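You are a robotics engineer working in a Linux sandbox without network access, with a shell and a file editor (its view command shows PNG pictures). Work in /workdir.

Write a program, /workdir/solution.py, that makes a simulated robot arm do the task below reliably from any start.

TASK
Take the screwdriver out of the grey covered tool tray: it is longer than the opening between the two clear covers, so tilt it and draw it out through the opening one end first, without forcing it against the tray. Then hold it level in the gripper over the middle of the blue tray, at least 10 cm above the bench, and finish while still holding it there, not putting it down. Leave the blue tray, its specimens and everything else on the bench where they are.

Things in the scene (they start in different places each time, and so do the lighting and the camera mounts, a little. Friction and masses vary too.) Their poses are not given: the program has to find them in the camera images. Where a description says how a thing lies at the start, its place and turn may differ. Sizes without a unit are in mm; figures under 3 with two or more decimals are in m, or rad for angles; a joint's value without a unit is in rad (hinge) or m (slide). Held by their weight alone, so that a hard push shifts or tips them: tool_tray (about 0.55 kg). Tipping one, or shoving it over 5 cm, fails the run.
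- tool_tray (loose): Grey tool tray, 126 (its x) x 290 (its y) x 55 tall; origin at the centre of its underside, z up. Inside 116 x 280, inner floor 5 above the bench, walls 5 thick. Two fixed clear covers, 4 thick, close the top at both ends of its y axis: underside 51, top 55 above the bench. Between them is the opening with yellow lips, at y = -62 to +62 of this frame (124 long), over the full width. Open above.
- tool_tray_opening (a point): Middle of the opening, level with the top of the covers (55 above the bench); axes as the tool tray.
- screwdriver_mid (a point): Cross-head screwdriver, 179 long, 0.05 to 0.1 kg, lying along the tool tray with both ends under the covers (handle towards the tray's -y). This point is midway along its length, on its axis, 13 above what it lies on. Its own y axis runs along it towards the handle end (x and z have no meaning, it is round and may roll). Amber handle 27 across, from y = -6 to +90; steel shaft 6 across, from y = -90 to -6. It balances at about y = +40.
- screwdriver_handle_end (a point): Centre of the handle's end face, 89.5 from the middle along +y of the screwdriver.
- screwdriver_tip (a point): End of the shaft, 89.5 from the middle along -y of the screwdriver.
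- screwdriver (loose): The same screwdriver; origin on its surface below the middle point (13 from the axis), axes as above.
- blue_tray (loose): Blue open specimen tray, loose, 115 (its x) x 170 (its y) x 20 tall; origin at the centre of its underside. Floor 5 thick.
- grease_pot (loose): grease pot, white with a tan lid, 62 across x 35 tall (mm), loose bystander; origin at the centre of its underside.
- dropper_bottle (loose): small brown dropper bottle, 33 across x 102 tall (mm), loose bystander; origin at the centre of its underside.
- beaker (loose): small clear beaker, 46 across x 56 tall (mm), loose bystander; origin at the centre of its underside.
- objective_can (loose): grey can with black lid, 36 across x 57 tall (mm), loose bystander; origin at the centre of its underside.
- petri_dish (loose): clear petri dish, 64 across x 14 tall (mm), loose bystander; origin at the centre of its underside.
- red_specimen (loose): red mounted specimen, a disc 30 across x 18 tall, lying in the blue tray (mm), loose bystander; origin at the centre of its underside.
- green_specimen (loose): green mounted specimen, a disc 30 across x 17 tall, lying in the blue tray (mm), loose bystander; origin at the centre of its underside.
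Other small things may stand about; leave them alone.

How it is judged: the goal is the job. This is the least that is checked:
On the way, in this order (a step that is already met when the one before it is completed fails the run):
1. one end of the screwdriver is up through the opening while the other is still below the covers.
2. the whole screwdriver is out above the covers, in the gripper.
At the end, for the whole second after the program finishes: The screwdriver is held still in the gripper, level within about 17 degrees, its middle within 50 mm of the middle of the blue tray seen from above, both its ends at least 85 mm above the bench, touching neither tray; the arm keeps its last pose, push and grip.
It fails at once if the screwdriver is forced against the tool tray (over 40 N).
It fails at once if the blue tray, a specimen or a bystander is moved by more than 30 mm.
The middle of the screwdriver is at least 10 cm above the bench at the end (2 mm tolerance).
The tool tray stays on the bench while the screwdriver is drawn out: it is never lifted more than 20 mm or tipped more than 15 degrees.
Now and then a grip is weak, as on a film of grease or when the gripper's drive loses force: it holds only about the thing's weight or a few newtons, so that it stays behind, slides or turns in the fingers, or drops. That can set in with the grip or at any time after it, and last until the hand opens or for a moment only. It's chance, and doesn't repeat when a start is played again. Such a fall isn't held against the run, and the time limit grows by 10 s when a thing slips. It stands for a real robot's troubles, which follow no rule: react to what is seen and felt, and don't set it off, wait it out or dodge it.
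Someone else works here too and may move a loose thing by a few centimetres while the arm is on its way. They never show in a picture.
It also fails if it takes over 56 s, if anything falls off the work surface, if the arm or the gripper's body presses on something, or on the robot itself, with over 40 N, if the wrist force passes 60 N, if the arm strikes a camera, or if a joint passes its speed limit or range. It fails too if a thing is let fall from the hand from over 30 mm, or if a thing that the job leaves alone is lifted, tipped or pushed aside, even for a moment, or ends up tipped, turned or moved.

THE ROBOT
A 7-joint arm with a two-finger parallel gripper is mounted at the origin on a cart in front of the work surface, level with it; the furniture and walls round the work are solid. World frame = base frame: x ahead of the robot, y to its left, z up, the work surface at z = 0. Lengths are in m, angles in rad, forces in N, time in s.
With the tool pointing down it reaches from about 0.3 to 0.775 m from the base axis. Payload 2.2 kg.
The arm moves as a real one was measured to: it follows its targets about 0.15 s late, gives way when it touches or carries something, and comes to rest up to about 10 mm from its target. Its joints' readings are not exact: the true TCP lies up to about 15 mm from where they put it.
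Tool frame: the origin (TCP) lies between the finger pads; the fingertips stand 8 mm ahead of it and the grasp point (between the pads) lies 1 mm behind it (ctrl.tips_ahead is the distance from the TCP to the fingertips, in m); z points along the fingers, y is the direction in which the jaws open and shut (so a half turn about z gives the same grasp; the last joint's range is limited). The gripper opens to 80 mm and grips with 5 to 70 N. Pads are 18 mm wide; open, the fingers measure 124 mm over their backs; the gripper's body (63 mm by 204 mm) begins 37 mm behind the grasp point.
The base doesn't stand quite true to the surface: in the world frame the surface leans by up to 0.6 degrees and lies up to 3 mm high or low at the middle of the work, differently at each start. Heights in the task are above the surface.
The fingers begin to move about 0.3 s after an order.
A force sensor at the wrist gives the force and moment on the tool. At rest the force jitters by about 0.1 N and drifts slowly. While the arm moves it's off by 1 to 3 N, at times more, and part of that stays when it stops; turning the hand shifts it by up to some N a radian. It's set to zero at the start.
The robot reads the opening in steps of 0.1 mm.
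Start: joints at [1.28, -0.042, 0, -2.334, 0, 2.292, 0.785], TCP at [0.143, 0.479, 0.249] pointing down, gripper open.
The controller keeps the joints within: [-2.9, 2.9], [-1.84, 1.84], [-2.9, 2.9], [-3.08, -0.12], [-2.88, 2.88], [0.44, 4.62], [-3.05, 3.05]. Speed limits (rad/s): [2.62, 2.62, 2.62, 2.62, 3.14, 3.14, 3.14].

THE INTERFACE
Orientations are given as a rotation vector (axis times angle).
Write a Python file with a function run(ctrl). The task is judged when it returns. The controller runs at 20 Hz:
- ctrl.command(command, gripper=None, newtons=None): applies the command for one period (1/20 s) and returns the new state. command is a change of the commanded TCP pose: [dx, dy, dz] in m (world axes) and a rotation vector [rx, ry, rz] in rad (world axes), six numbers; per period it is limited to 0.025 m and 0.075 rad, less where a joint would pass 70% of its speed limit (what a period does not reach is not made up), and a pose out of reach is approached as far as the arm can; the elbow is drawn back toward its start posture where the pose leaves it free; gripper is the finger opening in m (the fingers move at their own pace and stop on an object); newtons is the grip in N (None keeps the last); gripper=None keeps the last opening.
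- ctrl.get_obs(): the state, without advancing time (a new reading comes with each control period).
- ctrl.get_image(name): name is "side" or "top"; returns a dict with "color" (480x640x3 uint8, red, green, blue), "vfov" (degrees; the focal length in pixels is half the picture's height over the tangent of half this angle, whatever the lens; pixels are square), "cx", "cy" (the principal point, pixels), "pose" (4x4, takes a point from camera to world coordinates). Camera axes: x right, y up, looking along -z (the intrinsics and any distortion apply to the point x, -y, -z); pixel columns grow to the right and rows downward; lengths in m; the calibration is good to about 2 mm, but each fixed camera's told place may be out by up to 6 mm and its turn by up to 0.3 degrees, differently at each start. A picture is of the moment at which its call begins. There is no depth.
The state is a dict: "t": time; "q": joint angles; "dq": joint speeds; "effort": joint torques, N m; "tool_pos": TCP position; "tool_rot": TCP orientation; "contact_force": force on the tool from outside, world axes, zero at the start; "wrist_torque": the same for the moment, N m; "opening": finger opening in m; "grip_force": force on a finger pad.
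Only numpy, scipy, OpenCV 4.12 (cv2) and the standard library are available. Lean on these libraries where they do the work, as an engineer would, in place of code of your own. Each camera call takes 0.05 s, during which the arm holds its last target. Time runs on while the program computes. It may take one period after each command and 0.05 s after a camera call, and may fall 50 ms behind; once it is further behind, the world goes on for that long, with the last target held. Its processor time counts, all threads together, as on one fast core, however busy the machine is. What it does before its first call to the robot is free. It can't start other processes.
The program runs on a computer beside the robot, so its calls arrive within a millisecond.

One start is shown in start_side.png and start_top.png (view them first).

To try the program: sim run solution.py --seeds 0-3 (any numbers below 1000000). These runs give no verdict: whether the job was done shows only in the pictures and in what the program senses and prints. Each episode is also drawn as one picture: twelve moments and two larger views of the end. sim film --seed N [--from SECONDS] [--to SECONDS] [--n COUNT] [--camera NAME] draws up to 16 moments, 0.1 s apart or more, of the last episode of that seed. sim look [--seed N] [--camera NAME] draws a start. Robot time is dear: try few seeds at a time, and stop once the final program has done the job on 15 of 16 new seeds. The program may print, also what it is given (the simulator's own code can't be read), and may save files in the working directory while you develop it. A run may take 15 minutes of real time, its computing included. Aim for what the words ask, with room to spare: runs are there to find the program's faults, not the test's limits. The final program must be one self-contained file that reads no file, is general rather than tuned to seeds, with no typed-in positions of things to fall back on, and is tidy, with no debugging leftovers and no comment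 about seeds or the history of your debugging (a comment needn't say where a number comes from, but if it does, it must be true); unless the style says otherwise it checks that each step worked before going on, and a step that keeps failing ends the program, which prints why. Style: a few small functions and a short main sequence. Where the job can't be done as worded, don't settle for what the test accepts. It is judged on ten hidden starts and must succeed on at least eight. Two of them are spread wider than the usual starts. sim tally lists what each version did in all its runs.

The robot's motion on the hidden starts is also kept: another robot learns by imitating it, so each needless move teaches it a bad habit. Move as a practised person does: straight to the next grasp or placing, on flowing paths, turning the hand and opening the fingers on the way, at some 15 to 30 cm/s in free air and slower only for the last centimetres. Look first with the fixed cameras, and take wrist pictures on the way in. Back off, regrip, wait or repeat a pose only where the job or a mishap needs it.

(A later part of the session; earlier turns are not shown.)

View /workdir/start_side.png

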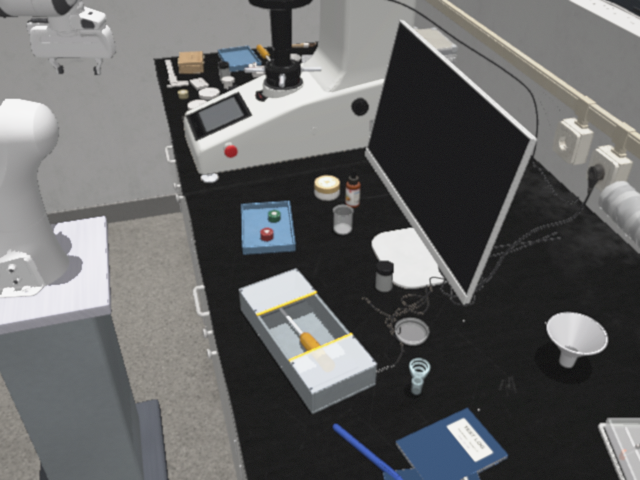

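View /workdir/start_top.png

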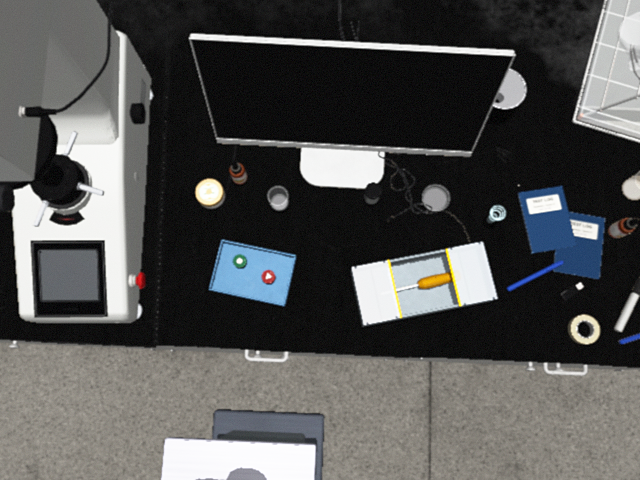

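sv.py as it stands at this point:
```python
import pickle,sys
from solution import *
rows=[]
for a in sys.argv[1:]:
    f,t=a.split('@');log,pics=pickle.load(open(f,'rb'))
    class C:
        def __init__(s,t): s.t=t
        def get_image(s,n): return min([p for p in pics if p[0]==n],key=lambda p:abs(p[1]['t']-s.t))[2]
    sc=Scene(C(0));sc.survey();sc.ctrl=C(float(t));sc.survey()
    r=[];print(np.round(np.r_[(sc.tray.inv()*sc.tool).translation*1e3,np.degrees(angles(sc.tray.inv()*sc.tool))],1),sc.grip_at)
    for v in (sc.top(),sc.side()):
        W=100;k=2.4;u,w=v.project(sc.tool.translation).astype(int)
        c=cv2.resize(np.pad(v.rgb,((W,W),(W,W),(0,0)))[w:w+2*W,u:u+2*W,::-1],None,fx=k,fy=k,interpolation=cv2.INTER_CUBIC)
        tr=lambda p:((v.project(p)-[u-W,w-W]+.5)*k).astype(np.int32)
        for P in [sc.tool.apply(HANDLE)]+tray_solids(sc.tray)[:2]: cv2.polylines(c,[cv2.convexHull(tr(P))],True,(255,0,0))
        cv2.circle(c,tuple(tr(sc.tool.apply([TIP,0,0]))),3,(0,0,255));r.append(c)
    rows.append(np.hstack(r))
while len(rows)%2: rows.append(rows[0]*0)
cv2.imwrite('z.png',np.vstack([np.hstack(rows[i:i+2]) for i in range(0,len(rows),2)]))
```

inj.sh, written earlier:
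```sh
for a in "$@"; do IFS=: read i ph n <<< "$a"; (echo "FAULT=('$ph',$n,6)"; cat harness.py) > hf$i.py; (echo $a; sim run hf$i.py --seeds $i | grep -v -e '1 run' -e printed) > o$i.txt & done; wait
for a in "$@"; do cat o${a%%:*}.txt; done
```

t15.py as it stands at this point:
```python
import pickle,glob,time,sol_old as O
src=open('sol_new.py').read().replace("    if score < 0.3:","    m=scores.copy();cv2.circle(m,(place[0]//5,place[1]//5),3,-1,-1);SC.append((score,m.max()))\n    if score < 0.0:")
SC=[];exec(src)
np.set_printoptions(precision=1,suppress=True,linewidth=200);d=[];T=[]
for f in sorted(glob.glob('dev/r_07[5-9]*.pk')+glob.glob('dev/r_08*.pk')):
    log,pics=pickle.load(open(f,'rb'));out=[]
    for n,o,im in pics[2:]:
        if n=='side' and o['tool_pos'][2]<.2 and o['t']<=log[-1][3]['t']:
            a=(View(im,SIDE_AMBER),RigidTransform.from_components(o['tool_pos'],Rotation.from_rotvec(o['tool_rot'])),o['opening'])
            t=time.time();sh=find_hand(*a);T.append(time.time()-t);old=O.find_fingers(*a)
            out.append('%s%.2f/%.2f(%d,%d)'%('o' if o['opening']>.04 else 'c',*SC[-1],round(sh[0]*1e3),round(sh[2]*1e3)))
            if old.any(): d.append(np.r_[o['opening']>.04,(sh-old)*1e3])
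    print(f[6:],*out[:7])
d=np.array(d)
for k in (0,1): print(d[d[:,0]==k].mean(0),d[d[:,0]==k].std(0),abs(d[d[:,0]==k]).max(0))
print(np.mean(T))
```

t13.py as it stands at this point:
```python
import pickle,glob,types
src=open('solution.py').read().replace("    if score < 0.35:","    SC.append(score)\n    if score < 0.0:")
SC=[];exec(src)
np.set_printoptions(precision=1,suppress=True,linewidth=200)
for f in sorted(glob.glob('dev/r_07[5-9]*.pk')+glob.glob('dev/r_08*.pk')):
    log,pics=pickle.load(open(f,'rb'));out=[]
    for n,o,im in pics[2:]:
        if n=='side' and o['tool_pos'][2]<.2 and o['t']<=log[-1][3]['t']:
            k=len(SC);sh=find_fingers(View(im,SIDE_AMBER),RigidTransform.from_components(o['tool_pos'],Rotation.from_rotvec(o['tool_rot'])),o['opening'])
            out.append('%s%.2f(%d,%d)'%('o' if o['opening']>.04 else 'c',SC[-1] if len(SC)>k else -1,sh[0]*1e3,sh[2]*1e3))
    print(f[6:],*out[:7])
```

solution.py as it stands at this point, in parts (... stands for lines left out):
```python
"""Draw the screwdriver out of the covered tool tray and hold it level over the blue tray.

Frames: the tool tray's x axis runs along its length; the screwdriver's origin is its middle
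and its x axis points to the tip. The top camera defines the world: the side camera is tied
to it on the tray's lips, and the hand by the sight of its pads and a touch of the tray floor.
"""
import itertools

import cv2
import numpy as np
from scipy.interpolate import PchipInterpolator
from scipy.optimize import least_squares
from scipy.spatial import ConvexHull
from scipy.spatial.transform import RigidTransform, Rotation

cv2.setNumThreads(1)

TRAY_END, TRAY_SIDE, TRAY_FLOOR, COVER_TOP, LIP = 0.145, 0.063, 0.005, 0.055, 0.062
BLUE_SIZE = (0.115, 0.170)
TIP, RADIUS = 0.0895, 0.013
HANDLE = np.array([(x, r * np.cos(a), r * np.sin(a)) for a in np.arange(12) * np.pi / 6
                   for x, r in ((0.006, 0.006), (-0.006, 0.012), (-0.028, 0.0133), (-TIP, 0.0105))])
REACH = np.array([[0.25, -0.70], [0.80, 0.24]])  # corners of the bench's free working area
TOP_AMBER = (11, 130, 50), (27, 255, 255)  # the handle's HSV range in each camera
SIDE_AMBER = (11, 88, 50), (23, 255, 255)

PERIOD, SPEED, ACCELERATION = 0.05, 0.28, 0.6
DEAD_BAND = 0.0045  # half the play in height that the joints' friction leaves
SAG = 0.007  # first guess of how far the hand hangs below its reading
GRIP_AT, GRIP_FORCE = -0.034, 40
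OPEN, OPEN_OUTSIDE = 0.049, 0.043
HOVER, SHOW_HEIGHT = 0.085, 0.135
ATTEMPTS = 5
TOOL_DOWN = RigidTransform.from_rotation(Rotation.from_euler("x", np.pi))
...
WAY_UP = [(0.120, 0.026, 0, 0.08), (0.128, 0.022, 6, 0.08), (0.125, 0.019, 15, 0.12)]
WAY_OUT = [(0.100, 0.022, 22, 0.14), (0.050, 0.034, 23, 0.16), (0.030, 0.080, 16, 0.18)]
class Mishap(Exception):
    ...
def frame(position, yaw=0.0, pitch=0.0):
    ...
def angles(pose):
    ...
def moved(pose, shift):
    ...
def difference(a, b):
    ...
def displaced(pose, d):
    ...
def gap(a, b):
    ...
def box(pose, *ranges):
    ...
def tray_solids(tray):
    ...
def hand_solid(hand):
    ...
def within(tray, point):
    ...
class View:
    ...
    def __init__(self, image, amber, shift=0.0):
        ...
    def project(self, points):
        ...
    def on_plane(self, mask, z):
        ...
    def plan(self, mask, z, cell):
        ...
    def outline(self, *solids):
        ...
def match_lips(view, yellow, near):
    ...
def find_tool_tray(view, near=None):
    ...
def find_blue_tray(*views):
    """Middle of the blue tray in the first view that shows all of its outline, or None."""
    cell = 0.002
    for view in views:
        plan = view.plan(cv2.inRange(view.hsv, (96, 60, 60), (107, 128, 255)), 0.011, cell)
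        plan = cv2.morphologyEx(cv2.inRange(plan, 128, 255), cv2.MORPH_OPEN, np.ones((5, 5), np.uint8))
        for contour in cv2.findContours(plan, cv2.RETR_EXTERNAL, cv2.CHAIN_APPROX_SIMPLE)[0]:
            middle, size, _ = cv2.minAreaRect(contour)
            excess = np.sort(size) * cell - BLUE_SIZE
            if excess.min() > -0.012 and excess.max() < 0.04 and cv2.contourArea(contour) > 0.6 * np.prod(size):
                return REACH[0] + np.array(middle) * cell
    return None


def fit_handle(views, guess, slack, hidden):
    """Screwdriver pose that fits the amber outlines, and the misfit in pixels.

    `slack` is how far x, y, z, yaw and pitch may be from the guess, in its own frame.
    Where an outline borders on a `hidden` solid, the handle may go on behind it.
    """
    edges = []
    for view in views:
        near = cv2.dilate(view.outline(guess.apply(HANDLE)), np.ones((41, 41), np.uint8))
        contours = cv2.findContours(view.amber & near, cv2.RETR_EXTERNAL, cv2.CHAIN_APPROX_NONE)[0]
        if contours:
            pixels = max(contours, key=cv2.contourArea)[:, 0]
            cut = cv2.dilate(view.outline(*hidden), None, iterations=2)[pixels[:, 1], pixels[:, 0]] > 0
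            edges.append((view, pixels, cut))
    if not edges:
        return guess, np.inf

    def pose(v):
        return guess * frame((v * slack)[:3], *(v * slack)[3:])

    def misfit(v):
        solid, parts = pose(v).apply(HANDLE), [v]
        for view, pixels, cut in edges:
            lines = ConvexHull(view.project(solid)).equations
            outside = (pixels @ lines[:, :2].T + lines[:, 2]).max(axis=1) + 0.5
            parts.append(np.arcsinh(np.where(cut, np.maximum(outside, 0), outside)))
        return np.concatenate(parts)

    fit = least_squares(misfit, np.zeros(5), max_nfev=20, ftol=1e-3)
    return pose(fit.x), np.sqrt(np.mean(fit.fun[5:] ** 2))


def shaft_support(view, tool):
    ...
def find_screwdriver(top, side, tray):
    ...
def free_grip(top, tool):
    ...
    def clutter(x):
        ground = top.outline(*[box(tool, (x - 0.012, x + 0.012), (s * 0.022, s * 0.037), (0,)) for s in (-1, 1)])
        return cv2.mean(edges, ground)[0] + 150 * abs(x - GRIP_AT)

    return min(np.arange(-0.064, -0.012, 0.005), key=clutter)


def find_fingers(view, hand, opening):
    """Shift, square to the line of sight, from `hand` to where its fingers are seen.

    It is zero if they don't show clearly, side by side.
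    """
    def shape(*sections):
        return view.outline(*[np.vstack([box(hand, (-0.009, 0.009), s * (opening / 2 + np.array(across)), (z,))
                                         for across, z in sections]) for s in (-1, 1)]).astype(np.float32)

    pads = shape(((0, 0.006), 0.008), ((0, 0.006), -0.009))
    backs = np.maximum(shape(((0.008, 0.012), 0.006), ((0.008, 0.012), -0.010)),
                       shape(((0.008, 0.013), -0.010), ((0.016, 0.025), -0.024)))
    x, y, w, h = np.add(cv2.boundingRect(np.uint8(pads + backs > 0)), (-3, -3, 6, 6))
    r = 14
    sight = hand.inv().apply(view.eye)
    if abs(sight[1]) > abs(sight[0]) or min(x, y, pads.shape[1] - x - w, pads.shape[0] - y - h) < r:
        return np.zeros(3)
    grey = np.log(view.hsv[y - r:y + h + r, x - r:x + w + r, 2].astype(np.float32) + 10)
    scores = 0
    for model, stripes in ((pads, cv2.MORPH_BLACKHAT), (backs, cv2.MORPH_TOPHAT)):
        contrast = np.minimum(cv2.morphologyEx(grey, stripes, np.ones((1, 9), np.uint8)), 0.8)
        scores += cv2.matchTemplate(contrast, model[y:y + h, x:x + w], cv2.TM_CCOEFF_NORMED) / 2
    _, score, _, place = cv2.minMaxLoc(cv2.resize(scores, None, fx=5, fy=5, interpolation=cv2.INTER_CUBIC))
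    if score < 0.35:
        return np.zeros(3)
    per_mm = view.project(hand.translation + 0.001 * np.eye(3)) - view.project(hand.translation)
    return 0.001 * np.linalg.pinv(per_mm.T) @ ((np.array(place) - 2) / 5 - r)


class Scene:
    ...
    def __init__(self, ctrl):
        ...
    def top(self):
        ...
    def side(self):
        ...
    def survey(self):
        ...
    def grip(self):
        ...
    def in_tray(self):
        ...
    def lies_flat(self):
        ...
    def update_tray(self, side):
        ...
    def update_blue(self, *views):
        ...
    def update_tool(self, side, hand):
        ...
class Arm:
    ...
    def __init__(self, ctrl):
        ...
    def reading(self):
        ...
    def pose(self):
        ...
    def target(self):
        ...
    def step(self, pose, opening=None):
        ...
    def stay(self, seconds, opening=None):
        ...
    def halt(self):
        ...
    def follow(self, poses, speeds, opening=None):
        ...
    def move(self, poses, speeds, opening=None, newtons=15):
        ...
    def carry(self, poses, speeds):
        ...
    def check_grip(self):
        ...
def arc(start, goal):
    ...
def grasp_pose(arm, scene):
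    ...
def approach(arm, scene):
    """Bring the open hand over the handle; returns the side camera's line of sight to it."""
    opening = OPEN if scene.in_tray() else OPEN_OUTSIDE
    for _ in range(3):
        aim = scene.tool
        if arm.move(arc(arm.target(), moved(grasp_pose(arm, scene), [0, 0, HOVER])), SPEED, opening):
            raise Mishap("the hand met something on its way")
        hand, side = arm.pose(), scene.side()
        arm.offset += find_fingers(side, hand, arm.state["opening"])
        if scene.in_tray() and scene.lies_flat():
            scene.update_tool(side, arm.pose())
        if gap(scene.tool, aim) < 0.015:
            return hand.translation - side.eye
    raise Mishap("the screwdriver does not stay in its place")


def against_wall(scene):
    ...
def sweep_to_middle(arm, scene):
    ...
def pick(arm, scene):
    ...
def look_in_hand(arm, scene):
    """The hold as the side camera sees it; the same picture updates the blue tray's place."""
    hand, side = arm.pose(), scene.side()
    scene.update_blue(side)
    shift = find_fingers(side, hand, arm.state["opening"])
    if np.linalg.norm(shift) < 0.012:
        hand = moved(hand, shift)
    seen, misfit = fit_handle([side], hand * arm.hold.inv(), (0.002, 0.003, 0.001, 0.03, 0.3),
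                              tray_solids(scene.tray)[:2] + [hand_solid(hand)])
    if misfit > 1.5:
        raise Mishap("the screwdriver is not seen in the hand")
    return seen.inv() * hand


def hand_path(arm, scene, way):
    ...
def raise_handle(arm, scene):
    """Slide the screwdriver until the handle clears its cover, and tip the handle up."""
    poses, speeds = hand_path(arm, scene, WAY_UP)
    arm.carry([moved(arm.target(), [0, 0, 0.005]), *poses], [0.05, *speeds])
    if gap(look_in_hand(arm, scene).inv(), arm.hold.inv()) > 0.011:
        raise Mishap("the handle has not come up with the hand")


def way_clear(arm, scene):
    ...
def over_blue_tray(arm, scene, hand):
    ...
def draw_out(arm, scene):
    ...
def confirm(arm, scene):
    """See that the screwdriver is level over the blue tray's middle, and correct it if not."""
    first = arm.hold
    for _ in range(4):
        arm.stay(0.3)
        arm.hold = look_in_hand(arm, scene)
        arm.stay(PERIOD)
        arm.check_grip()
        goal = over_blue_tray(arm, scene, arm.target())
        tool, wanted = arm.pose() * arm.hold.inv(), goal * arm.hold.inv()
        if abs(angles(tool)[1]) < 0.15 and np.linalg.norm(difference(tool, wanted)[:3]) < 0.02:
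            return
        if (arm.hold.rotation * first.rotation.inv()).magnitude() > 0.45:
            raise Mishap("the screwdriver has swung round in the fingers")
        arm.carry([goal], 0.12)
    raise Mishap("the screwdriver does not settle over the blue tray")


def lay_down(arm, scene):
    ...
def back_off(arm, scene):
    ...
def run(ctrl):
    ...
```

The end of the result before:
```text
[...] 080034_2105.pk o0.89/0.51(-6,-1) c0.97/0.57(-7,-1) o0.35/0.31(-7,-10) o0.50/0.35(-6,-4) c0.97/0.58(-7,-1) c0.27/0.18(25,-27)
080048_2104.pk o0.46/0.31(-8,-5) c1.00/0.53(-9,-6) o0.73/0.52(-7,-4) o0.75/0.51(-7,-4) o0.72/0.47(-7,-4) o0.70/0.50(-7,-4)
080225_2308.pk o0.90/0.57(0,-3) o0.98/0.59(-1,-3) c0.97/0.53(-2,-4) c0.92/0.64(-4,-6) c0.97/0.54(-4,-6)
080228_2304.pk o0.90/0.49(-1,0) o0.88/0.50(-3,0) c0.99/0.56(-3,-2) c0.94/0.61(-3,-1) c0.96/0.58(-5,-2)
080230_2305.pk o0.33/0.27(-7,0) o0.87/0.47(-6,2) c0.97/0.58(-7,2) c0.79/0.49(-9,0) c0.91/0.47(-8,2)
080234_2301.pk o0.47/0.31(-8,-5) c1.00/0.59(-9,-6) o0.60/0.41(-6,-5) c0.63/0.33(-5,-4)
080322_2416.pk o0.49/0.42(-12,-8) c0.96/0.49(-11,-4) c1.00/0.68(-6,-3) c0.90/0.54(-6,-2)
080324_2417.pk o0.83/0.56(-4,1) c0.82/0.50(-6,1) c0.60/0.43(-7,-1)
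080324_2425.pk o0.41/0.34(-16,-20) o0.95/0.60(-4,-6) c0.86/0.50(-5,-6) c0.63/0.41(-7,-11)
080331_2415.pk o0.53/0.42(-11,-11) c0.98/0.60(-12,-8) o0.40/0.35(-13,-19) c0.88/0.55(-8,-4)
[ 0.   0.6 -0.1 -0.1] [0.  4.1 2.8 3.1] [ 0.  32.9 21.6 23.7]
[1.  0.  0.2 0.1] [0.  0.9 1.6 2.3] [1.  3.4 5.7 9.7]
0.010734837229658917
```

```bash
cd /workdir; cat > t16.py <<'E'
import pickle,glob,time,sol_old as O
base=open('sol_new.py').read().replace("    if score < 0.3:","    m=scores.copy();cv2.circle(m,(place[0]//5,place[1]//5),3,-1,-1);SC.append((score,m.max()))\n    if score < 0.0:")
D=[]
for f in sorted(glob.glob('dev/r_07[5-9]*.pk')+glob.glob('dev/r_08*.pk')):
    log,pics=pickle.load(open(f,'rb'))
    D+=[(f,o,im) for n,o,im in pics[2:] if n=='side' and o['tool_pos'][2]<.2 and o['t']<=log[-1][3]['t']]
for w1,w2,eps in ((1,0,.08),(0,1,.08),(.5,1,.08),(.7,1,.08),(0,1,.04),(.5,1,.04)):
    src=base.replace("    return gradient / np.sqrt(0.08 ** 2 + (gradient ** 2).sum(axis=2, keepdims=True))",f"    g=gradient / np.sqrt({eps} ** 2 + (gradient ** 2).sum(axis=2, keepdims=True)); gx,gy=g[...,0],g[...,1]\n    return np.dstack([{w1}*gx,{w1}*gy,{w2}*(gx*gx-gy*gy),{w2}*2*gx*gy])")
    SC=[];exec(src);R=[]
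    for f,o,im in D:
        a=(View(im,SIDE_AMBER),RigidTransform.from_components(o['tool_pos'],Rotation.from_rotvec(o['tool_rot'])),o['opening'])
        R.append(find_hand(*a)*1e3)
    R=np.array(R);S=np.array(SC);np.set_printoptions(precision=2,suppress=True,linewidth=200)
    d=np.array([R[i]-R[i+1] for i in range(len(D)-1) if D[i][0]==D[i+1][0] and D[i][1]['opening']>.04 and D[i+1][1]['opening']<.04 and D[i+1][1]['tool_pos'][2]<.08])
    print(w1,w2,eps,'score',np.sort(S[:,0])[:4],'ratio',np.sort(S[:,1]/S[:,0])[-4:],np.median(S[:,1]/S[:,0]).round(2),'hover-raise',d.mean(0),d.std(0),abs(d).max(0),'max',abs(R).max(0))
E
python3 t16.py
```

```text
1 0 0.08 score [0.18 0.27 0.29 0.32] ratio [0.9  0.91 0.93 0.95] 0.62 hover-raise [ 0.75 -0.91 -1.15] [0.69 1.46 1.96] [2.47 3.7  5.37] max [26.99 23.77 30.64]
0 1 0.08 score [0.17 0.2  0.4  0.42] ratio [0.75 0.76 0.76 0.82] 0.58 hover-raise [0.93 0.29 0.5 ] [0.54 0.6  0.75] [1.92 1.84 2.07] max [11.82  4.94 10.55]
0.5 1 0.08 score [0.16 0.19 0.43 0.47] ratio [0.74 0.76 0.83 0.92] 0.55 hover-raise [0.93 0.2  0.39] [0.52 0.63 0.78] [1.88 1.84 2.07] max [11.82  5.16 10.94]
0.7 1 0.08 score [0.16 0.19 0.43 0.44] ratio [0.8  0.82 0.9  0.95] 0.56 hover-raise [0.92 0.16 0.34] [0.58 0.66 0.82] [2.2  1.84 2.27] max [26.75 23.8  30.32]
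0 1 0.04 score [0.2  0.22 0.47 0.49] ratio [0.77 0.8  0.81 0.84] 0.61 hover-raise [1.   0.21 0.42] [0.57 0.55 0.67] [1.86 1.82 2.06] max [12.23  5.04 10.57]
0.5 1 0.04 score [0.18 0.19 0.49 0.49] ratio [0.75 0.77 0.84 0.85] 0.59 hover-raise [0.92 0.19 0.37] [0.58 0.58 0.72] [2.14 1.82 2.06] max [11.82  5.04 10.57]
```

```bash
cd /workdir; cp sol_new.py solution.py; python3 - <<'E'
s=open('solution.py').read()
def rep(a,b,n=1):
    global s
    assert s.count(a)==n,(a,s.count(a)); s=s.replace(a,b)
a=s.index("def slopes"); b=s.index("def find_hand")
s=s[:a]+'''def edge_field(grey):
    """Orientation of a picture's edges, whichever side is the brighter and nearly however faint."""
    dx, dy = (cv2.Sobel(grey, cv2.CV_32F, *order, scale=1 / 8) for order in ((1, 0), (0, 1)))
    return np.dstack([dx * dx - dy * dy, 2 * dx * dy]) / (0.04 ** 2 + dx * dx + dy * dy)[..., None]


'''+s[b:]
rep("slopes(","edge_field(",2)
rep("where the hand is seen, or None.","where the hand is seen; zero if unclear.")
rep("h) < r:\n        return None","h) < r:\n        return np.zeros(3)")
rep("score < 0.3:\n        return None","score < 0.35:\n        return np.zeros(3)")
rep("box(hand, (0,), (-0.112, 0.112), (-0.055, 0.022))","box(hand, (-0.02, 0.02), (-0.112, 0.112), (-0.05, 0.015))")
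rep("template = edge_field(cv2.GaussianBlur(model, None, 0.6))[y:y + h, x:x + w]","template = edge_field(cv2.GaussianBlur(model, None, 0.6)[y:y + h, x:x + w])")
rep("find_fingers","find_hand",2)
rep("the sight of its pads","its outline in the side camera")
rep("abs(angles(tool)[1]) < 0.15","abs(angles(tool)[1]) < 0.13")
open('solution.py','w').write(s)
E
sed -i 's/find_fingers/find_hand/' t10.py; bash inj.sh 22:turn:20 23:turn:-20 25:turn:17 26:draw_out:4
```

```text
22:turn:20
seed 22: ran (12.82 s, 0.17 s of it while the program computed)
  peaks (forces smoothed over 0.04 s; joint_speed as a share of its limit): {'wrist_N': 15.07, 'joint_speed': 0.35}
      0.0 survey [ 428.9 -288.3    0.    94.9   -0. ] tool [-0.6 -0.3 18.   0.8 -0. ] blue [598.8  77.2]
      4.1 approach [ 428.9 -288.3    0.    94.9   -0. ] tool [-0.6 -0.3 18.   0.8 -0. ] off [-3.7  3.  -4.3]
      6.1 pick off [-3.2  5.6 -6.6] hold [-38.3   0.   -0.3] open 26.2
      7.4 look_in_hand [-0.   0.5 -0.2 -1.6  2.4] gap 4.6 tool [ 424.1 -248.2   41.1   93.2   16.6] blue [598.8  77.2]
     11.0 look_in_hand [ 0.7 -1.6  0.3 -3.  -6.1] gap 9.9 tool [602.3  74.2 134.8  91.1  -6.6] blue [598.8  77.2]
    Done: the screwdriver is held level over the blue tray.
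      carried: max F 3.4, opening 26.2..26.2 
      speed after return mm/s [3.3 4.5 1.8 0.2] opening 26.2
    /workdir/dev/r_080552_2659.pk
seed 22 drawn, picture: /workdir/pics/film_49_22.png
23:turn:-20
seed 23: ran (12.71 s, 0.16 s of it while the program computed)
  peaks (forces smoothed over 0.04 s; joint_speed as a share of its limit): {'wrist_N': 6.48, 'joint_speed': 0.27}
      0.0 survey [585.2 -26.7   0.   77.5  -0. ] tool [-1.2 -0.1 18.  -4.  -0. ] blue [ 502.1 -382.3]
      3.4 approach [585.2 -26.7   0.   77.5  -0. ] tool [-1.2 -0.1 18.  -4.  -0. ] off [-0.8  0.2 -7. ]
      5.4 pick off [ 0.2  4.4 -9.9] hold [-32.6   0.   -0.4] open 26.2
      6.8 look_in_hand [ 1.2  0.2  0.9 -0.  -3.3] gap 4.6 tool [592.6  15.5  41.9  77.8  10. ] blue [ 502.1 -382.3]
      9.7 look_in_hand [-4.3  0.4 -1.2 -0.3 17.2] gap 26.0 tool [ 506.  -384.2  131.4   78.    17.7] blue [ 502.1 -382.3]
     10.9 look_in_hand [ 0.5 -0.2  0.2 -0.1  3.3] gap 5.5 tool [ 504.7 -380.7  133.8   77.3    2.8] blue [ 502.1 -382.3]
    Done: the screwdriver is held level over the blue tray.
      carried: max F 3.1, opening 26.2..26.2 
      speed after return mm/s [1.7 3.9 1.3 1.2] opening 26.2
    /workdir/dev/r_080552_2661.pk
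seed 23 drawn, picture: /workdir/pics/film_48_23.png
25:turn:17
seed 25: ran (11.46 s, 0.11 s of it while the program computed)
  peaks (forces smoothed over 0.04 s; joint_speed as a share of its limit): {'wrist_N': 13.11, 'joint_speed': 0.42}
      0.0 survey [554.4 -90.3   0.   85.6  -0. ] tool [ 3.   3.1 18.  -0.9 -0. ] blue [ 562.  -378.2]
      3.5 approach [554.4 -90.3   0.   85.6  -0. ] tool [ 3.   3.1 18.  -0.9 -0. ] off [-9.1  3.4 -5.6]
      5.5 pick off [-8.5  5.8 -7.3] hold [-34.8   0.   -0.5] open 26.2
      6.8 look_in_hand [ 0.7  0.5  0.4 -0.3  1.9] gap 3.7 tool [557.3 -48.1  41.8  85.4  15.8] blue [ 562.  -378.2]
      9.7 look_in_hand [ 1.4 -0.6  0.2 -2.7 -2.1] gap 5.1 tool [ 570.8 -374.6  133.9   83.6   -3.8] blue [ 562.  -378.2]
    Done: the screwdriver is held level over the blue tray.
      carried: max F 3.1, opening 26.2..26.5 WEAK 5.7-9.8 s, 21.5 N
      speed after return mm/s [14.3  8.1  0.2  2.2] opening 26.5
    /workdir/dev/r_080556_2655.pk
seed 25 drawn, picture: /workdir/pics/film_47_25.png
26:draw_out:4
seed 26: ran (19.72 s, 0.17 s of it while the program computed)
  peaks (forces smoothed over 0.04 s; joint_speed as a share of its limit): {'wrist_N': 9.52, 'joint_speed': 0.39}
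      0.0 survey [558.7  27.3   0.   96.6  -0. ] tool [-0.8  3.4 18.   2.6 -0. ] blue [ 576.6 -304.8]
      3.3 approach [558.7  27.3   0.   96.6  -0. ] tool [-0.8  3.4 18.   2.6 -0. ] off [-11.8   6.6  -1.1]
      5.3 pick off [-10.7  11.2  -4.2] hold [-35.5   0.   -0.9] open 26.2
      6.7 look_in_hand [-0.1  0.1 -0.1 -1.5  1.6] gap 3.5 tool [553.8  68.3  41.6  95.1  15.5] blue [ 576.6 -304.8]
    Attempt 1 failed at 7.5 s: the handle is not between the pads.
     10.1 survey [558.7  27.3   0.   96.6  -0. ] tool [25.4  2.4 18.  -0.4 -0. ] blue [ 576.6 -304.8]
     12.0 approach [558.7  27.3   0.   96.6  -0. ] tool [25.4  2.4 18.  -0.4 -0. ] off [-11.1   6.3  -1. ]
     14.1 pick off [-10.   11.2  -4.1] hold [-34.1   0.   -0.6] open 26.2
     15.1 look_in_hand [ 0.9  0.7  0.4 -0.8  0.9] gap 2.9 tool [552.7  69.6  41.3  96.2  14.3] blue [ 576.6 -304.8]
     17.9 look_in_hand [ 0.6 -0.4  0.1 -1.5  3.7] gap 6.4 tool [ 583.2 -299.4  133.3   95.4    2.7] blue [ 576.6 -304.8]
    Done: the screwdriver is held level over the blue tray.
      carried: max F 2.8, opening 23.8..30.0 WEAK 7.2-7.5 s, 0.0 N
      speed after return mm/s [11.4  6.8  1.2  3.8] opening 26.2
    /workdir/dev/r_080609_2666.pk
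seed 26 drawn, picture: /workdir/pics/film_50_26.png
```

```bash
cd /workdir; cat > t17.py <<'E'
import pickle,sys
from solution import *
out=[]
for f,t,hx in (('dev/r_080552_2659.pk',11,-.0383),('dev/r_080556_2655.pk',9.7,-.0348),('dev/r_080609_2666.pk',17.9,-.0341),('dev/r_075634_1783.pk',9.2,-.0288)):
    log,pics=pickle.load(open(f,'rb'))
    n,o,im=min([p for p in pics if p[0]=='side'],key=lambda p:abs(p[1]['t']-t))
    v=View(im,SIDE_AMBER);H=RigidTransform.from_components(o['tool_pos'],Rotation.from_rotvec(o['tool_rot']))
    sh=find_hand(v,H,o['opening']);H=moved(H,sh);S=H*(frame([hx,0,0])*TOOL_DOWN).inv();print(sh,np.degrees(angles(S)),H.inv().apply(v.eye))
    W=40;sc=6;u,w=v.project(H.translation).astype(int)
    c=cv2.resize(im['color'][w-W:w+W,u-W:u+W,::-1],None,fx=sc,fy=sc,interpolation=cv2.INTER_CUBIC)
    tr=lambda p:((v.project(p)-[u-W,w-W]+.5)*sc).astype(np.int32);op=o['opening']
    for P in [box(H, (-0.009, 0.009), (s * op / 2, s * (op / 2 + 0.007)), (-0.009, 0.007)) for s in (-1, 1)]+[hand_solid(H),S.apply(HANDLE)]:
        cv2.polylines(c,[cv2.convexHull(tr(P))],True,(255,0,0))
    cv2.polylines(c,[cv2.convexHull(tr((frame(H.translation,angles(S)[0])*frame([-hx,0,0])).apply(HANDLE)))],True,(0,0,255))
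    out.append(c)
cv2.imwrite('z.png',np.hstack(out))
E
python3 t17.py
```

View /workdir/z.png

```text
[-0.00645628  0.00195502  0.00044804] [ 94.09089921 -20.51303097] [-0.86194336 -0.39504857 -1.09973142]
[-0.00046095  0.00390135  0.00375854] [ 86.2596441  -18.86801768] [-0.49797261 -0.23192315 -0.96776278]
[-0.0060338  -0.00079367 -0.00340706] [96.96047663 -0.98924399] [-0.78699125 -0.39635971 -0.7495085 ]
[0.00170816 0.0021211  0.00279803] [86.18470527 -1.31867703] [-0.77744269 -0.20277418 -0.76048985]
```

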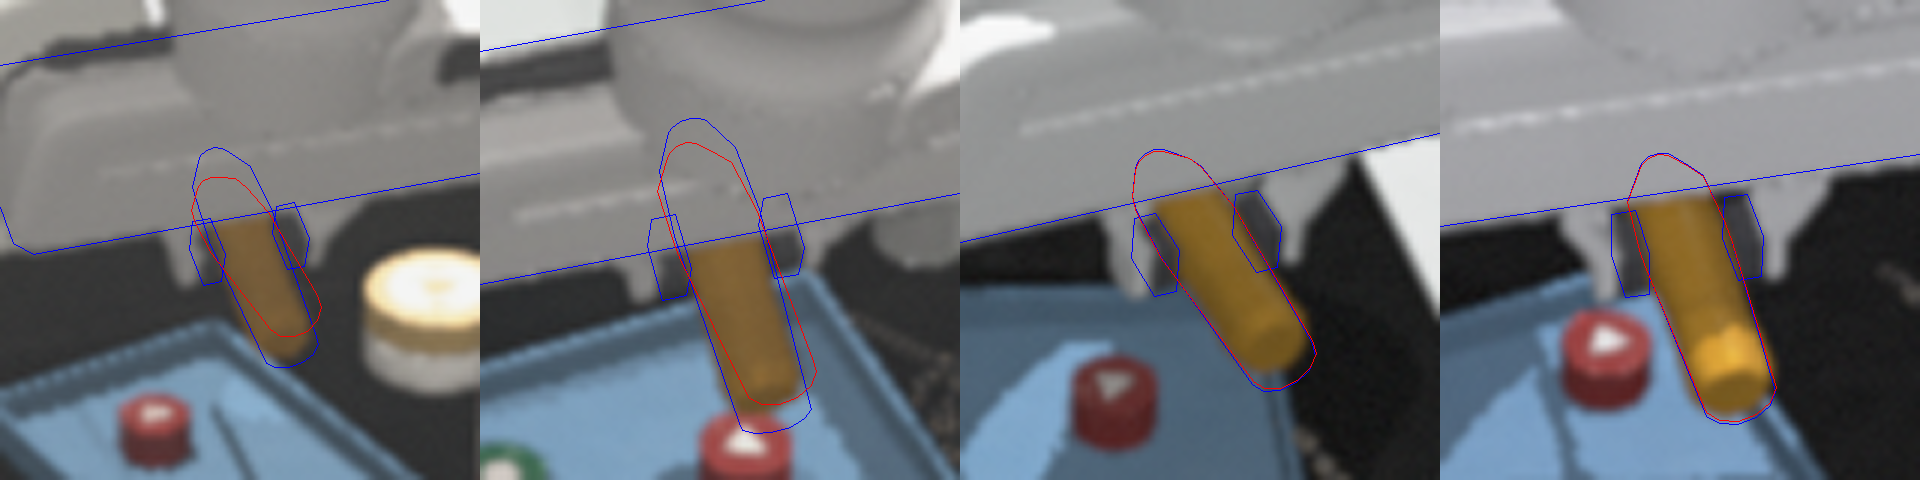

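```bash
cd /workdir; cat > t18.py <<'E'
import pickle,glob,solution as S
from solution import *
np.set_printoptions(precision=1,suppress=True,linewidth=220)
rd=lambda o:RigidTransform.from_components(o['tool_pos'],Rotation.from_rotvec(o['tool_rot']))
D=[]
for f in sorted(glob.glob('dev/r_075[6-9]*.pk')+glob.glob('dev/r_08*.pk')):
    log,pics=pickle.load(open(f,'rb'))
    if f[-7:-3] in('2305','2304','2308','2425'): continue
    class C:
        def get_image(s,n): return pics[0 if n=='top' else 1][2]
    sc=Scene(C());sc.survey()
    n,o,im=pics[2];v=View(im,SIDE_AMBER,sc.shift);off=np.array([0,0,-.007]);off=off+find_hand(v,moved(rd(o),off),o['opening']);sight=o['tool_pos']-v.eye
    g=next(i for i,l in enumerate(log) if l[3]['grip_force']>30);zmin=min(l[3]['tool_pos'][2] for l in log[:g])
    off=off+sight*(.013-zmin-off[2])/sight[2]
    hold=frame(sc.tool.inv().apply(log[g][3]['tool_pos']+off)*[1,0,1])*TOOL_DOWN
    tb=next((l[3]['t'] for l in log if l[4]=='back_off'),log[-1][3]['t'])
    for n,o,im in pics[3:]:
        if n=='side' and o['t']<=tb and o['opening']>.0245:
            v=View(im,SIDE_AMBER,sc.shift);H=moved(rd(o),off);H=moved(H,find_hand(v,H,o['opening']));D.append((v,H,hold,sc.tray,o['tool_pos'][2]>.1))
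def prof(p): return np.array([(x,r*np.cos(a),r*np.sin(a)) for a in np.arange(12)*np.pi/6 for x,r in p])
P0=[(0.006,0.006),(-0.006,0.012),(-0.028,0.0133)]
for name,p in (('old',[(-TIP,.0105)]),('A',[(-.085,.011),(-TIP,.007)]),('B',[(-.083,.011),(-.0885,.006)])):
  S.HANDLE=prof(P0+p)
  for sl in ((0.002,0.003,0.001,0.03,0.3),(0.001,0.002,0.0005,0.004,0.3),(0.0005,0.002,0.0003,0.002,0.3)):
    r=[]
    for v,H,hold,tray,end in D:
        E=H*hold.inv();true=angles(E)[1];G=E*frame([hold.translation[0],0,0],0,-true if end else 0)*frame([-hold.translation[0],0,0])
        seen,m=fit_handle([v],G,sl,tray_solids(tray)[:2]+[hand_solid(H)]);r.append((end,np.degrees(true),np.degrees(angles(seen)[1]-true),m,gap(seen,E)*1e3))
    r=np.array(r);e=(r[:,0]==1)&(abs(r[:,1])<8);t=(r[:,0]==1)&~e;m=r[:,0]==0
    print(name,sl[3],'end n',e.sum(),np.array([r[e,2].mean(),r[e,2].std(),abs(r[e,2]).max()]),'mid',np.array([r[m,2].mean(),r[m,2].std(),r[m,4].max()]),'tilted',r[t,1],r[t,2],'misfit %.2f'%r[:,3].max())
E
python3 t18.py
```

```text
old 0.03 end n 6 [1.4 2.3 5. ] mid [ 0.1  2.6 13.2] tilted [ 20.5 -20.6 -20.5  20.5 -18.9] [-2.9 12.4 14.2 -3.  15.9] misfit 0.75
old 0.004 end n 6 [1.7 2.1 4.7] mid [ 0.1  2.3 12.7] tilted [ 20.5 -20.6 -20.5  20.5 -18.9] [-5.2 12.2 13.9 -5.2 16.1] misfit 0.82
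old 0.002 end n 6 [1.8 2.1 4.8] mid [-0.1  2.8 12.4] tilted [ 20.5 -20.6 -20.5  20.5 -18.9] [-5.9 12.4 14.1 -6.  16.7] misfit 0.81
A 0.03 end n 6 [-0.9  2.1  4.5] mid [-0.6  1.4  5.2] tilted [ 20.5 -20.6 -20.5  20.5 -18.9] [-4.3 10.  12.  -4.3 13.3] misfit 0.70
A 0.004 end n 6 [-0.5  1.9  3.8] mid [-0.4  1.   3.1] tilted [ 20.5 -20.6 -20.5  20.5 -18.9] [-6.5 10.2 12.  -6.6 13.7] misfit 0.75
A 0.002 end n 6 [-0.3  1.8  3.4] mid [-0.3  1.   3. ] tilted [ 20.5 -20.6 -20.5  20.5 -18.9] [-7.4 10.4 12.1 -7.4 14.2] misfit 0.76
B 0.03 end n 6 [-2.2  2.1  5.8] mid [-1.4  1.4  6.1] tilted [ 20.5 -20.6 -20.5  20.5 -18.9] [-5.1  8.7 10.6 -5.1 11.6] misfit 0.70
B 0.004 end n 6 [-1.8  1.8  4.9] mid [-1.2  1.1  4.5] tilted [ 20.5 -20.6 -20.5  20.5 -18.9] [-7.5  8.8 10.9 -7.5 12. ] misfit 0.73
B 0.002 end n 6 [-1.7  1.7  4.5] mid [-1.1  1.1  4.5] tilted [ 20.5 -20.6 -20.5  20.5 -18.9] [-8.3  9.  11.1 -8.4 12.5] misfit 0.74
```

```bash
cd /workdir; sed -n '1,/^P0=/p' t18.py > t19.py; cat >> t19.py <<'E'
S.HANDLE=prof(P0+[(-.085,.011),(-TIP,.007)]);out=[]
for v,H,hold,tray,end in D:
    E=H*hold.inv();true=angles(E)[1]
    if end and true<-.2:
        r=[]
        for a in range(0,-35,-5):
            G=E*frame([hold.translation[0],0,0],0,np.radians(a)-true)*frame([-hold.translation[0],0,0])
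            r.append([fit_handle([v],G,(0.001,0.002,0.0005,0.004,s),tray_solids(tray)[:2]+[hand_solid(H)]) for s in (0,.3)])
        print(np.array([x[0][1] for x in r])*10,np.degrees([angles(x[1][0])[1] for x in r]),hold.translation*1e3)
        W=30;sc=10;u,w=v.project(H.translation).astype(int);w+=8
        c=cv2.resize(v.rgb[w-W:w+W,u-W:u+W,::-1],None,fx=sc,fy=sc,interpolation=cv2.INTER_CUBIC)
        cv2.drawContours(c,cv2.findContours(cv2.resize(v.amber[w-W:w+W,u-W:u+W],None,fx=sc,fy=sc,interpolation=0),0,1)[0],-1,(0,255,0))
        tr=lambda p:((v.project(p)-[u-W,w-W]+.5)*sc).astype(np.int32)
        for T,col in ((E,(255,0,0)),(r[0][1][0],(0,0,255))): cv2.polylines(c,[cv2.convexHull(tr(T.apply(S.HANDLE)))],True,col)
        out.append(c)
cv2.imwrite('z.png',np.hstack(out))
E
python3 t19.py
```

View /workdir/z.png

```text
[12.2  9.8  7.4  5.7  5.1  5.4  6.2] [-10.4 -12.9 -15.4 -17.7 -19.9 -22.  -24. ] [-35.6   0.   -0.5]
[10.7  8.5  6.4  5.1  4.8  5.3  6.1] [ -8.5 -11.1 -13.7 -16.2 -18.5 -20.8 -22.9] [-38.5   0.   -0.1]
[7.7 6.2 5.4 5.3 5.7 6.4 7.4] [ -5.2  -7.7 -10.1 -12.1 -14.  -15.6 -17. ] [-34.9   0.   -0.3]
```

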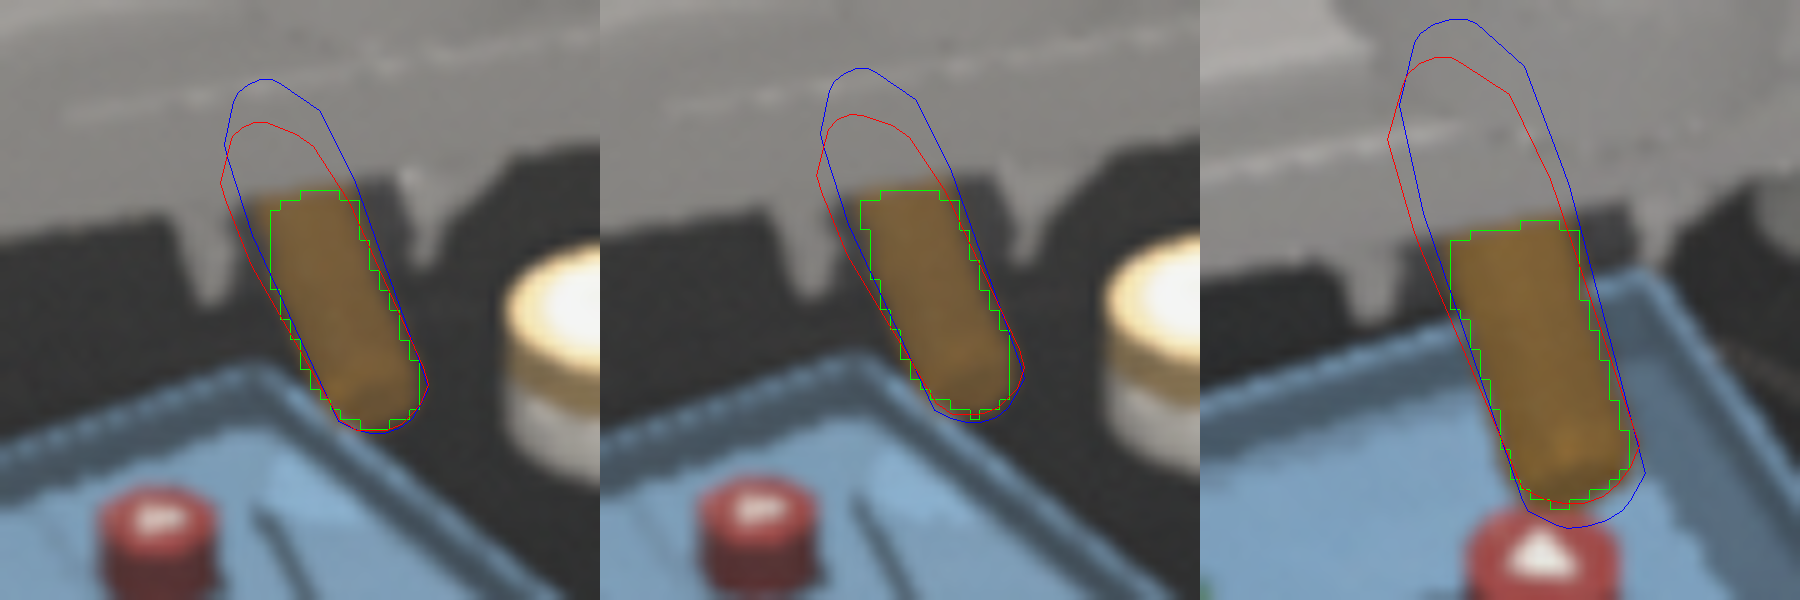

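```bash
cd /workdir; python3 - <<'E'
s=open('solution.py').read()
def rep(a,b,n=1):
    global s
    assert s.count(a)==n,(a,s.count(a)); s=s.replace(a,b)
rep("def fit_handle(views, guess, slack, hidden):","def fit_handle(views, guess, slack, hidden, pivot=GRIP_AT):")
rep("may be from the guess, in its own frame.\n    Where an","may be from the guess, turning about the point\n    `pivot` on its axis. Where an")
rep("Where an outline borders on a `hidden` solid, the handle may go on behind it.","Where an outline meets a `hidden` solid, the handle may go on behind it.")
rep("return guess * frame((v * slack)[:3], *(v * slack)[3:])","x, y, z, yaw, pitch = v * slack\n        return guess * frame([pivot + x, y, z], yaw, pitch) * frame([-pivot, 0, 0])")
rep("(-TIP, 0.0105))])","(-0.085, 0.011), (-TIP, 0.007))])")
rep('''(0.002, 0.003, 0.001, 0.03, 0.3),
                              tray_solids(scene.tray)[:2] + [hand_solid(hand)])''','''(0.001, 0.002, 0.0005, 0.004, 0.3),
                              tray_solids(scene.tray)[:2] + [hand_solid(hand)], arm.hold.translation[0])''')
rep("arm.hold.inv()) > 0.011","arm.hold.inv()) > 0.009")
open('solution.py','w').write(s)
E
sed -i "s/tray_solids(tray)\[:2\]+\[hand_solid(H)\]);/tray_solids(tray)[:2]+[hand_solid(H)],hold.translation[0]);/" t18.py; python3 t18.py | grep ^A; sed -i 's/find_fingers/find_hand/; /^for f in sorted(glob.glob(.dev\/r_0745/,$d' t7.py; python3 t7.py | cut -c1-200;python3 sv.py dev/r_080034_2105.pk@12 dev/r_080031_2113.pk@12 dev/r_080031_2113.pk@20.1 dev/r_080048_2104.pk@11.9 dev/r_075748_1919.pk@11.3 dev/r_075813_1925.pk@11.2
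```

```text
A 0.03 end n 6 [-1.5  3.1  7.4] mid [-1.   2.1  6. ] tilted [ 20.5 -20.6 -20.5  20.5 -18.9] [-3.1  1.4  3.1 -3.1  7.9] misfit 0.70
A 0.004 end n 6 [-0.9  3.   6.9] mid [-1.3  2.2  6.5] tilted [ 20.5 -20.6 -20.5  20.5 -18.9] [-2.8  1.   3.1 -2.7  8.1] misfit 0.74
A 0.002 end n 6 [-0.7  3.   6.7] mid [-1.3  2.2  6.5] tilted [ 20.5 -20.6 -20.5  20.5 -18.9] [-2.3  1.1  3.4 -2.1  9.3] misfit 0.75
s0_ [ 476.4 -105.2    0.    74.2   -0. ] [ 7.9 -3.2  0. ] 0.20 [ 3.4 -4.8 18.   2.5 -0. ] [ 600.7 -399.8] [0.6 0.4] [(18, 0, 0.45, 1.0), (18, 0, 0.44, 0.02), (18, 0, 0.45, 1.0)]
s1_ [ 441.6 -367.7    0.    92.6   -0. ] [-2.   4.9  0. ] 0.19 [-3.7  4.3 18.   0.1 -0. ] [515.4 -78.1] [-0.6  0.3] [(18, 0, 0.48, 1.0), (18, 0, 0.45, 0.01), (18, 0, 0.49, 1.0)]
s2_ [ 459.6 -383.9    0.    90.5   -0. ] [-6.2 12.4  0. ] 0.20 [-5.8 -2.3 18.  -1.4 -0. ] [510.1  -2.1] [ 0.  -1.4] [(18, 0, 0.37, 1.0), (18, 0, 0.43, 0.02), (18, 0, 0.33, 1.0)]
s3_ [447.7 -12.3   0.   76.9  -0. ] [ 3.1 -6.8  0. ] 0.20 [-0.3 -1.4 18.  -0.1 -0. ] [ 577.8 -365.3] [-0.7 -0.1] [(18, 0, 0.42, 1.0), (18, 0, 0.35, 0.01), (18, 0, 0.44, 1.0)]
s4_ [ 489.8 -114.6    0.    76.3   -0. ] [-2.7  0.6  0. ] 0.19 [ 5.5 -0.5 18.  -0.6 -0. ] [ 584.5 -402.6] [2.7 0.5] [(18, 0, 0.39, 0.84), (18, 0, 0.43, 0.03), (18, 0, 0.41, 0.83)]
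s5_ [ 431.4 -252.6    0.    82.9   -0. ] [ 2.1 -1.   0. ] 0.19 [ 1.7 -5.3 18.   0.3 -0. ] [629.8  29.7] [-0.   8.2] [(18, 0, 0.49, 1.0), (18, 0, 0.44, 0.02), (18, 0, 0.5, 1.0)]
s6_ [441.6  48.6   0.   86.1  -0. ] [ -6.1 -12.2   0. ] 0.20 [-8.6  5.2 18.  -3.7 -0. ] [ 531.5 -371.7] [-3.2  0.4] [(18, 0, 0.37, 1.0), (18, 0, 0.31, 0.01), (18, 0, 0.37, 1.0)]
s7_ [ 441.7 -381.2    0.    81.2   -0. ] [ 5.8 -0.5  0. ] 0.20 [-4.7  1.  18.  -0.5 -0. ] [502.4 -82.3] [0.5 4.9] [(18, 0, 0.4, 0.98), (18, 0, 0.42, 0.01), (18, 0, 0.44, 0.99)]
s8_ [474.1 -26.7   0.   99.1  -0. ] [-1.   8.7  0. ] 0.20 [-4.8 -0.  18.  -3.4 -0. ] [ 532.3 -348.1] [-1.2  4.4] [(18, 0, 0.39, 1.0), (18, 0, 0.31, 0.01), (18, 0, 0.35, 1.0)]
s9_ [ 547.3 -309.1    0.    98.7   -0. ] [11.9 -0.1  0. ] 0.19 [-2.4  1.7 18.  -2.9 -0. ] [459.1  47.4] [-2.9  1. ] [(18, 0, 0.39, 1.0), (18, 0, 0.45, 0.02), (18, 0, 0.38, 1.0)]
s10 [510.  -45.1   0.   74.9  -0. ] [-7.8 -3.7  0. ] 0.20 [-2.9 -0.8 18.   0.6 -0. ] [ 511.1 -441.2] [2.2 0.7] [(18, 0, 0.32, 1.0), (18, 0, 0.33, 0.02), (18, 0, 0.33, 1.0)]
s11 [522.4  -5.4   0.   78.6  -0. ] [  2.2 -12.    0. ] 0.19 [ 4.2 -5.4 18.   0.5 -0. ] [ 534. -463.] [ 0.6 -3.3] [(18, 0, 0.37, 1.0), (18, 0, 0.39, 0.03), (18, 0, 0.38, 1.0)]
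[20.9  8.4 42.1  1.7 17.1] -0.034
[ 33.2  22.   48.8 -14.6 -21.4] -0.034
[ 11.4 -19.2  43.4 -24.5 -17.4] -0.034
[-309.1 -112.1   13.    11.7   -0. ] -0.014000000000000026
[-56.8   6.7  71.   -0.3   1.2] -0.034000000000000016
[ 45.1 -26.6  18.    4.8  -0. ] -0.034
```

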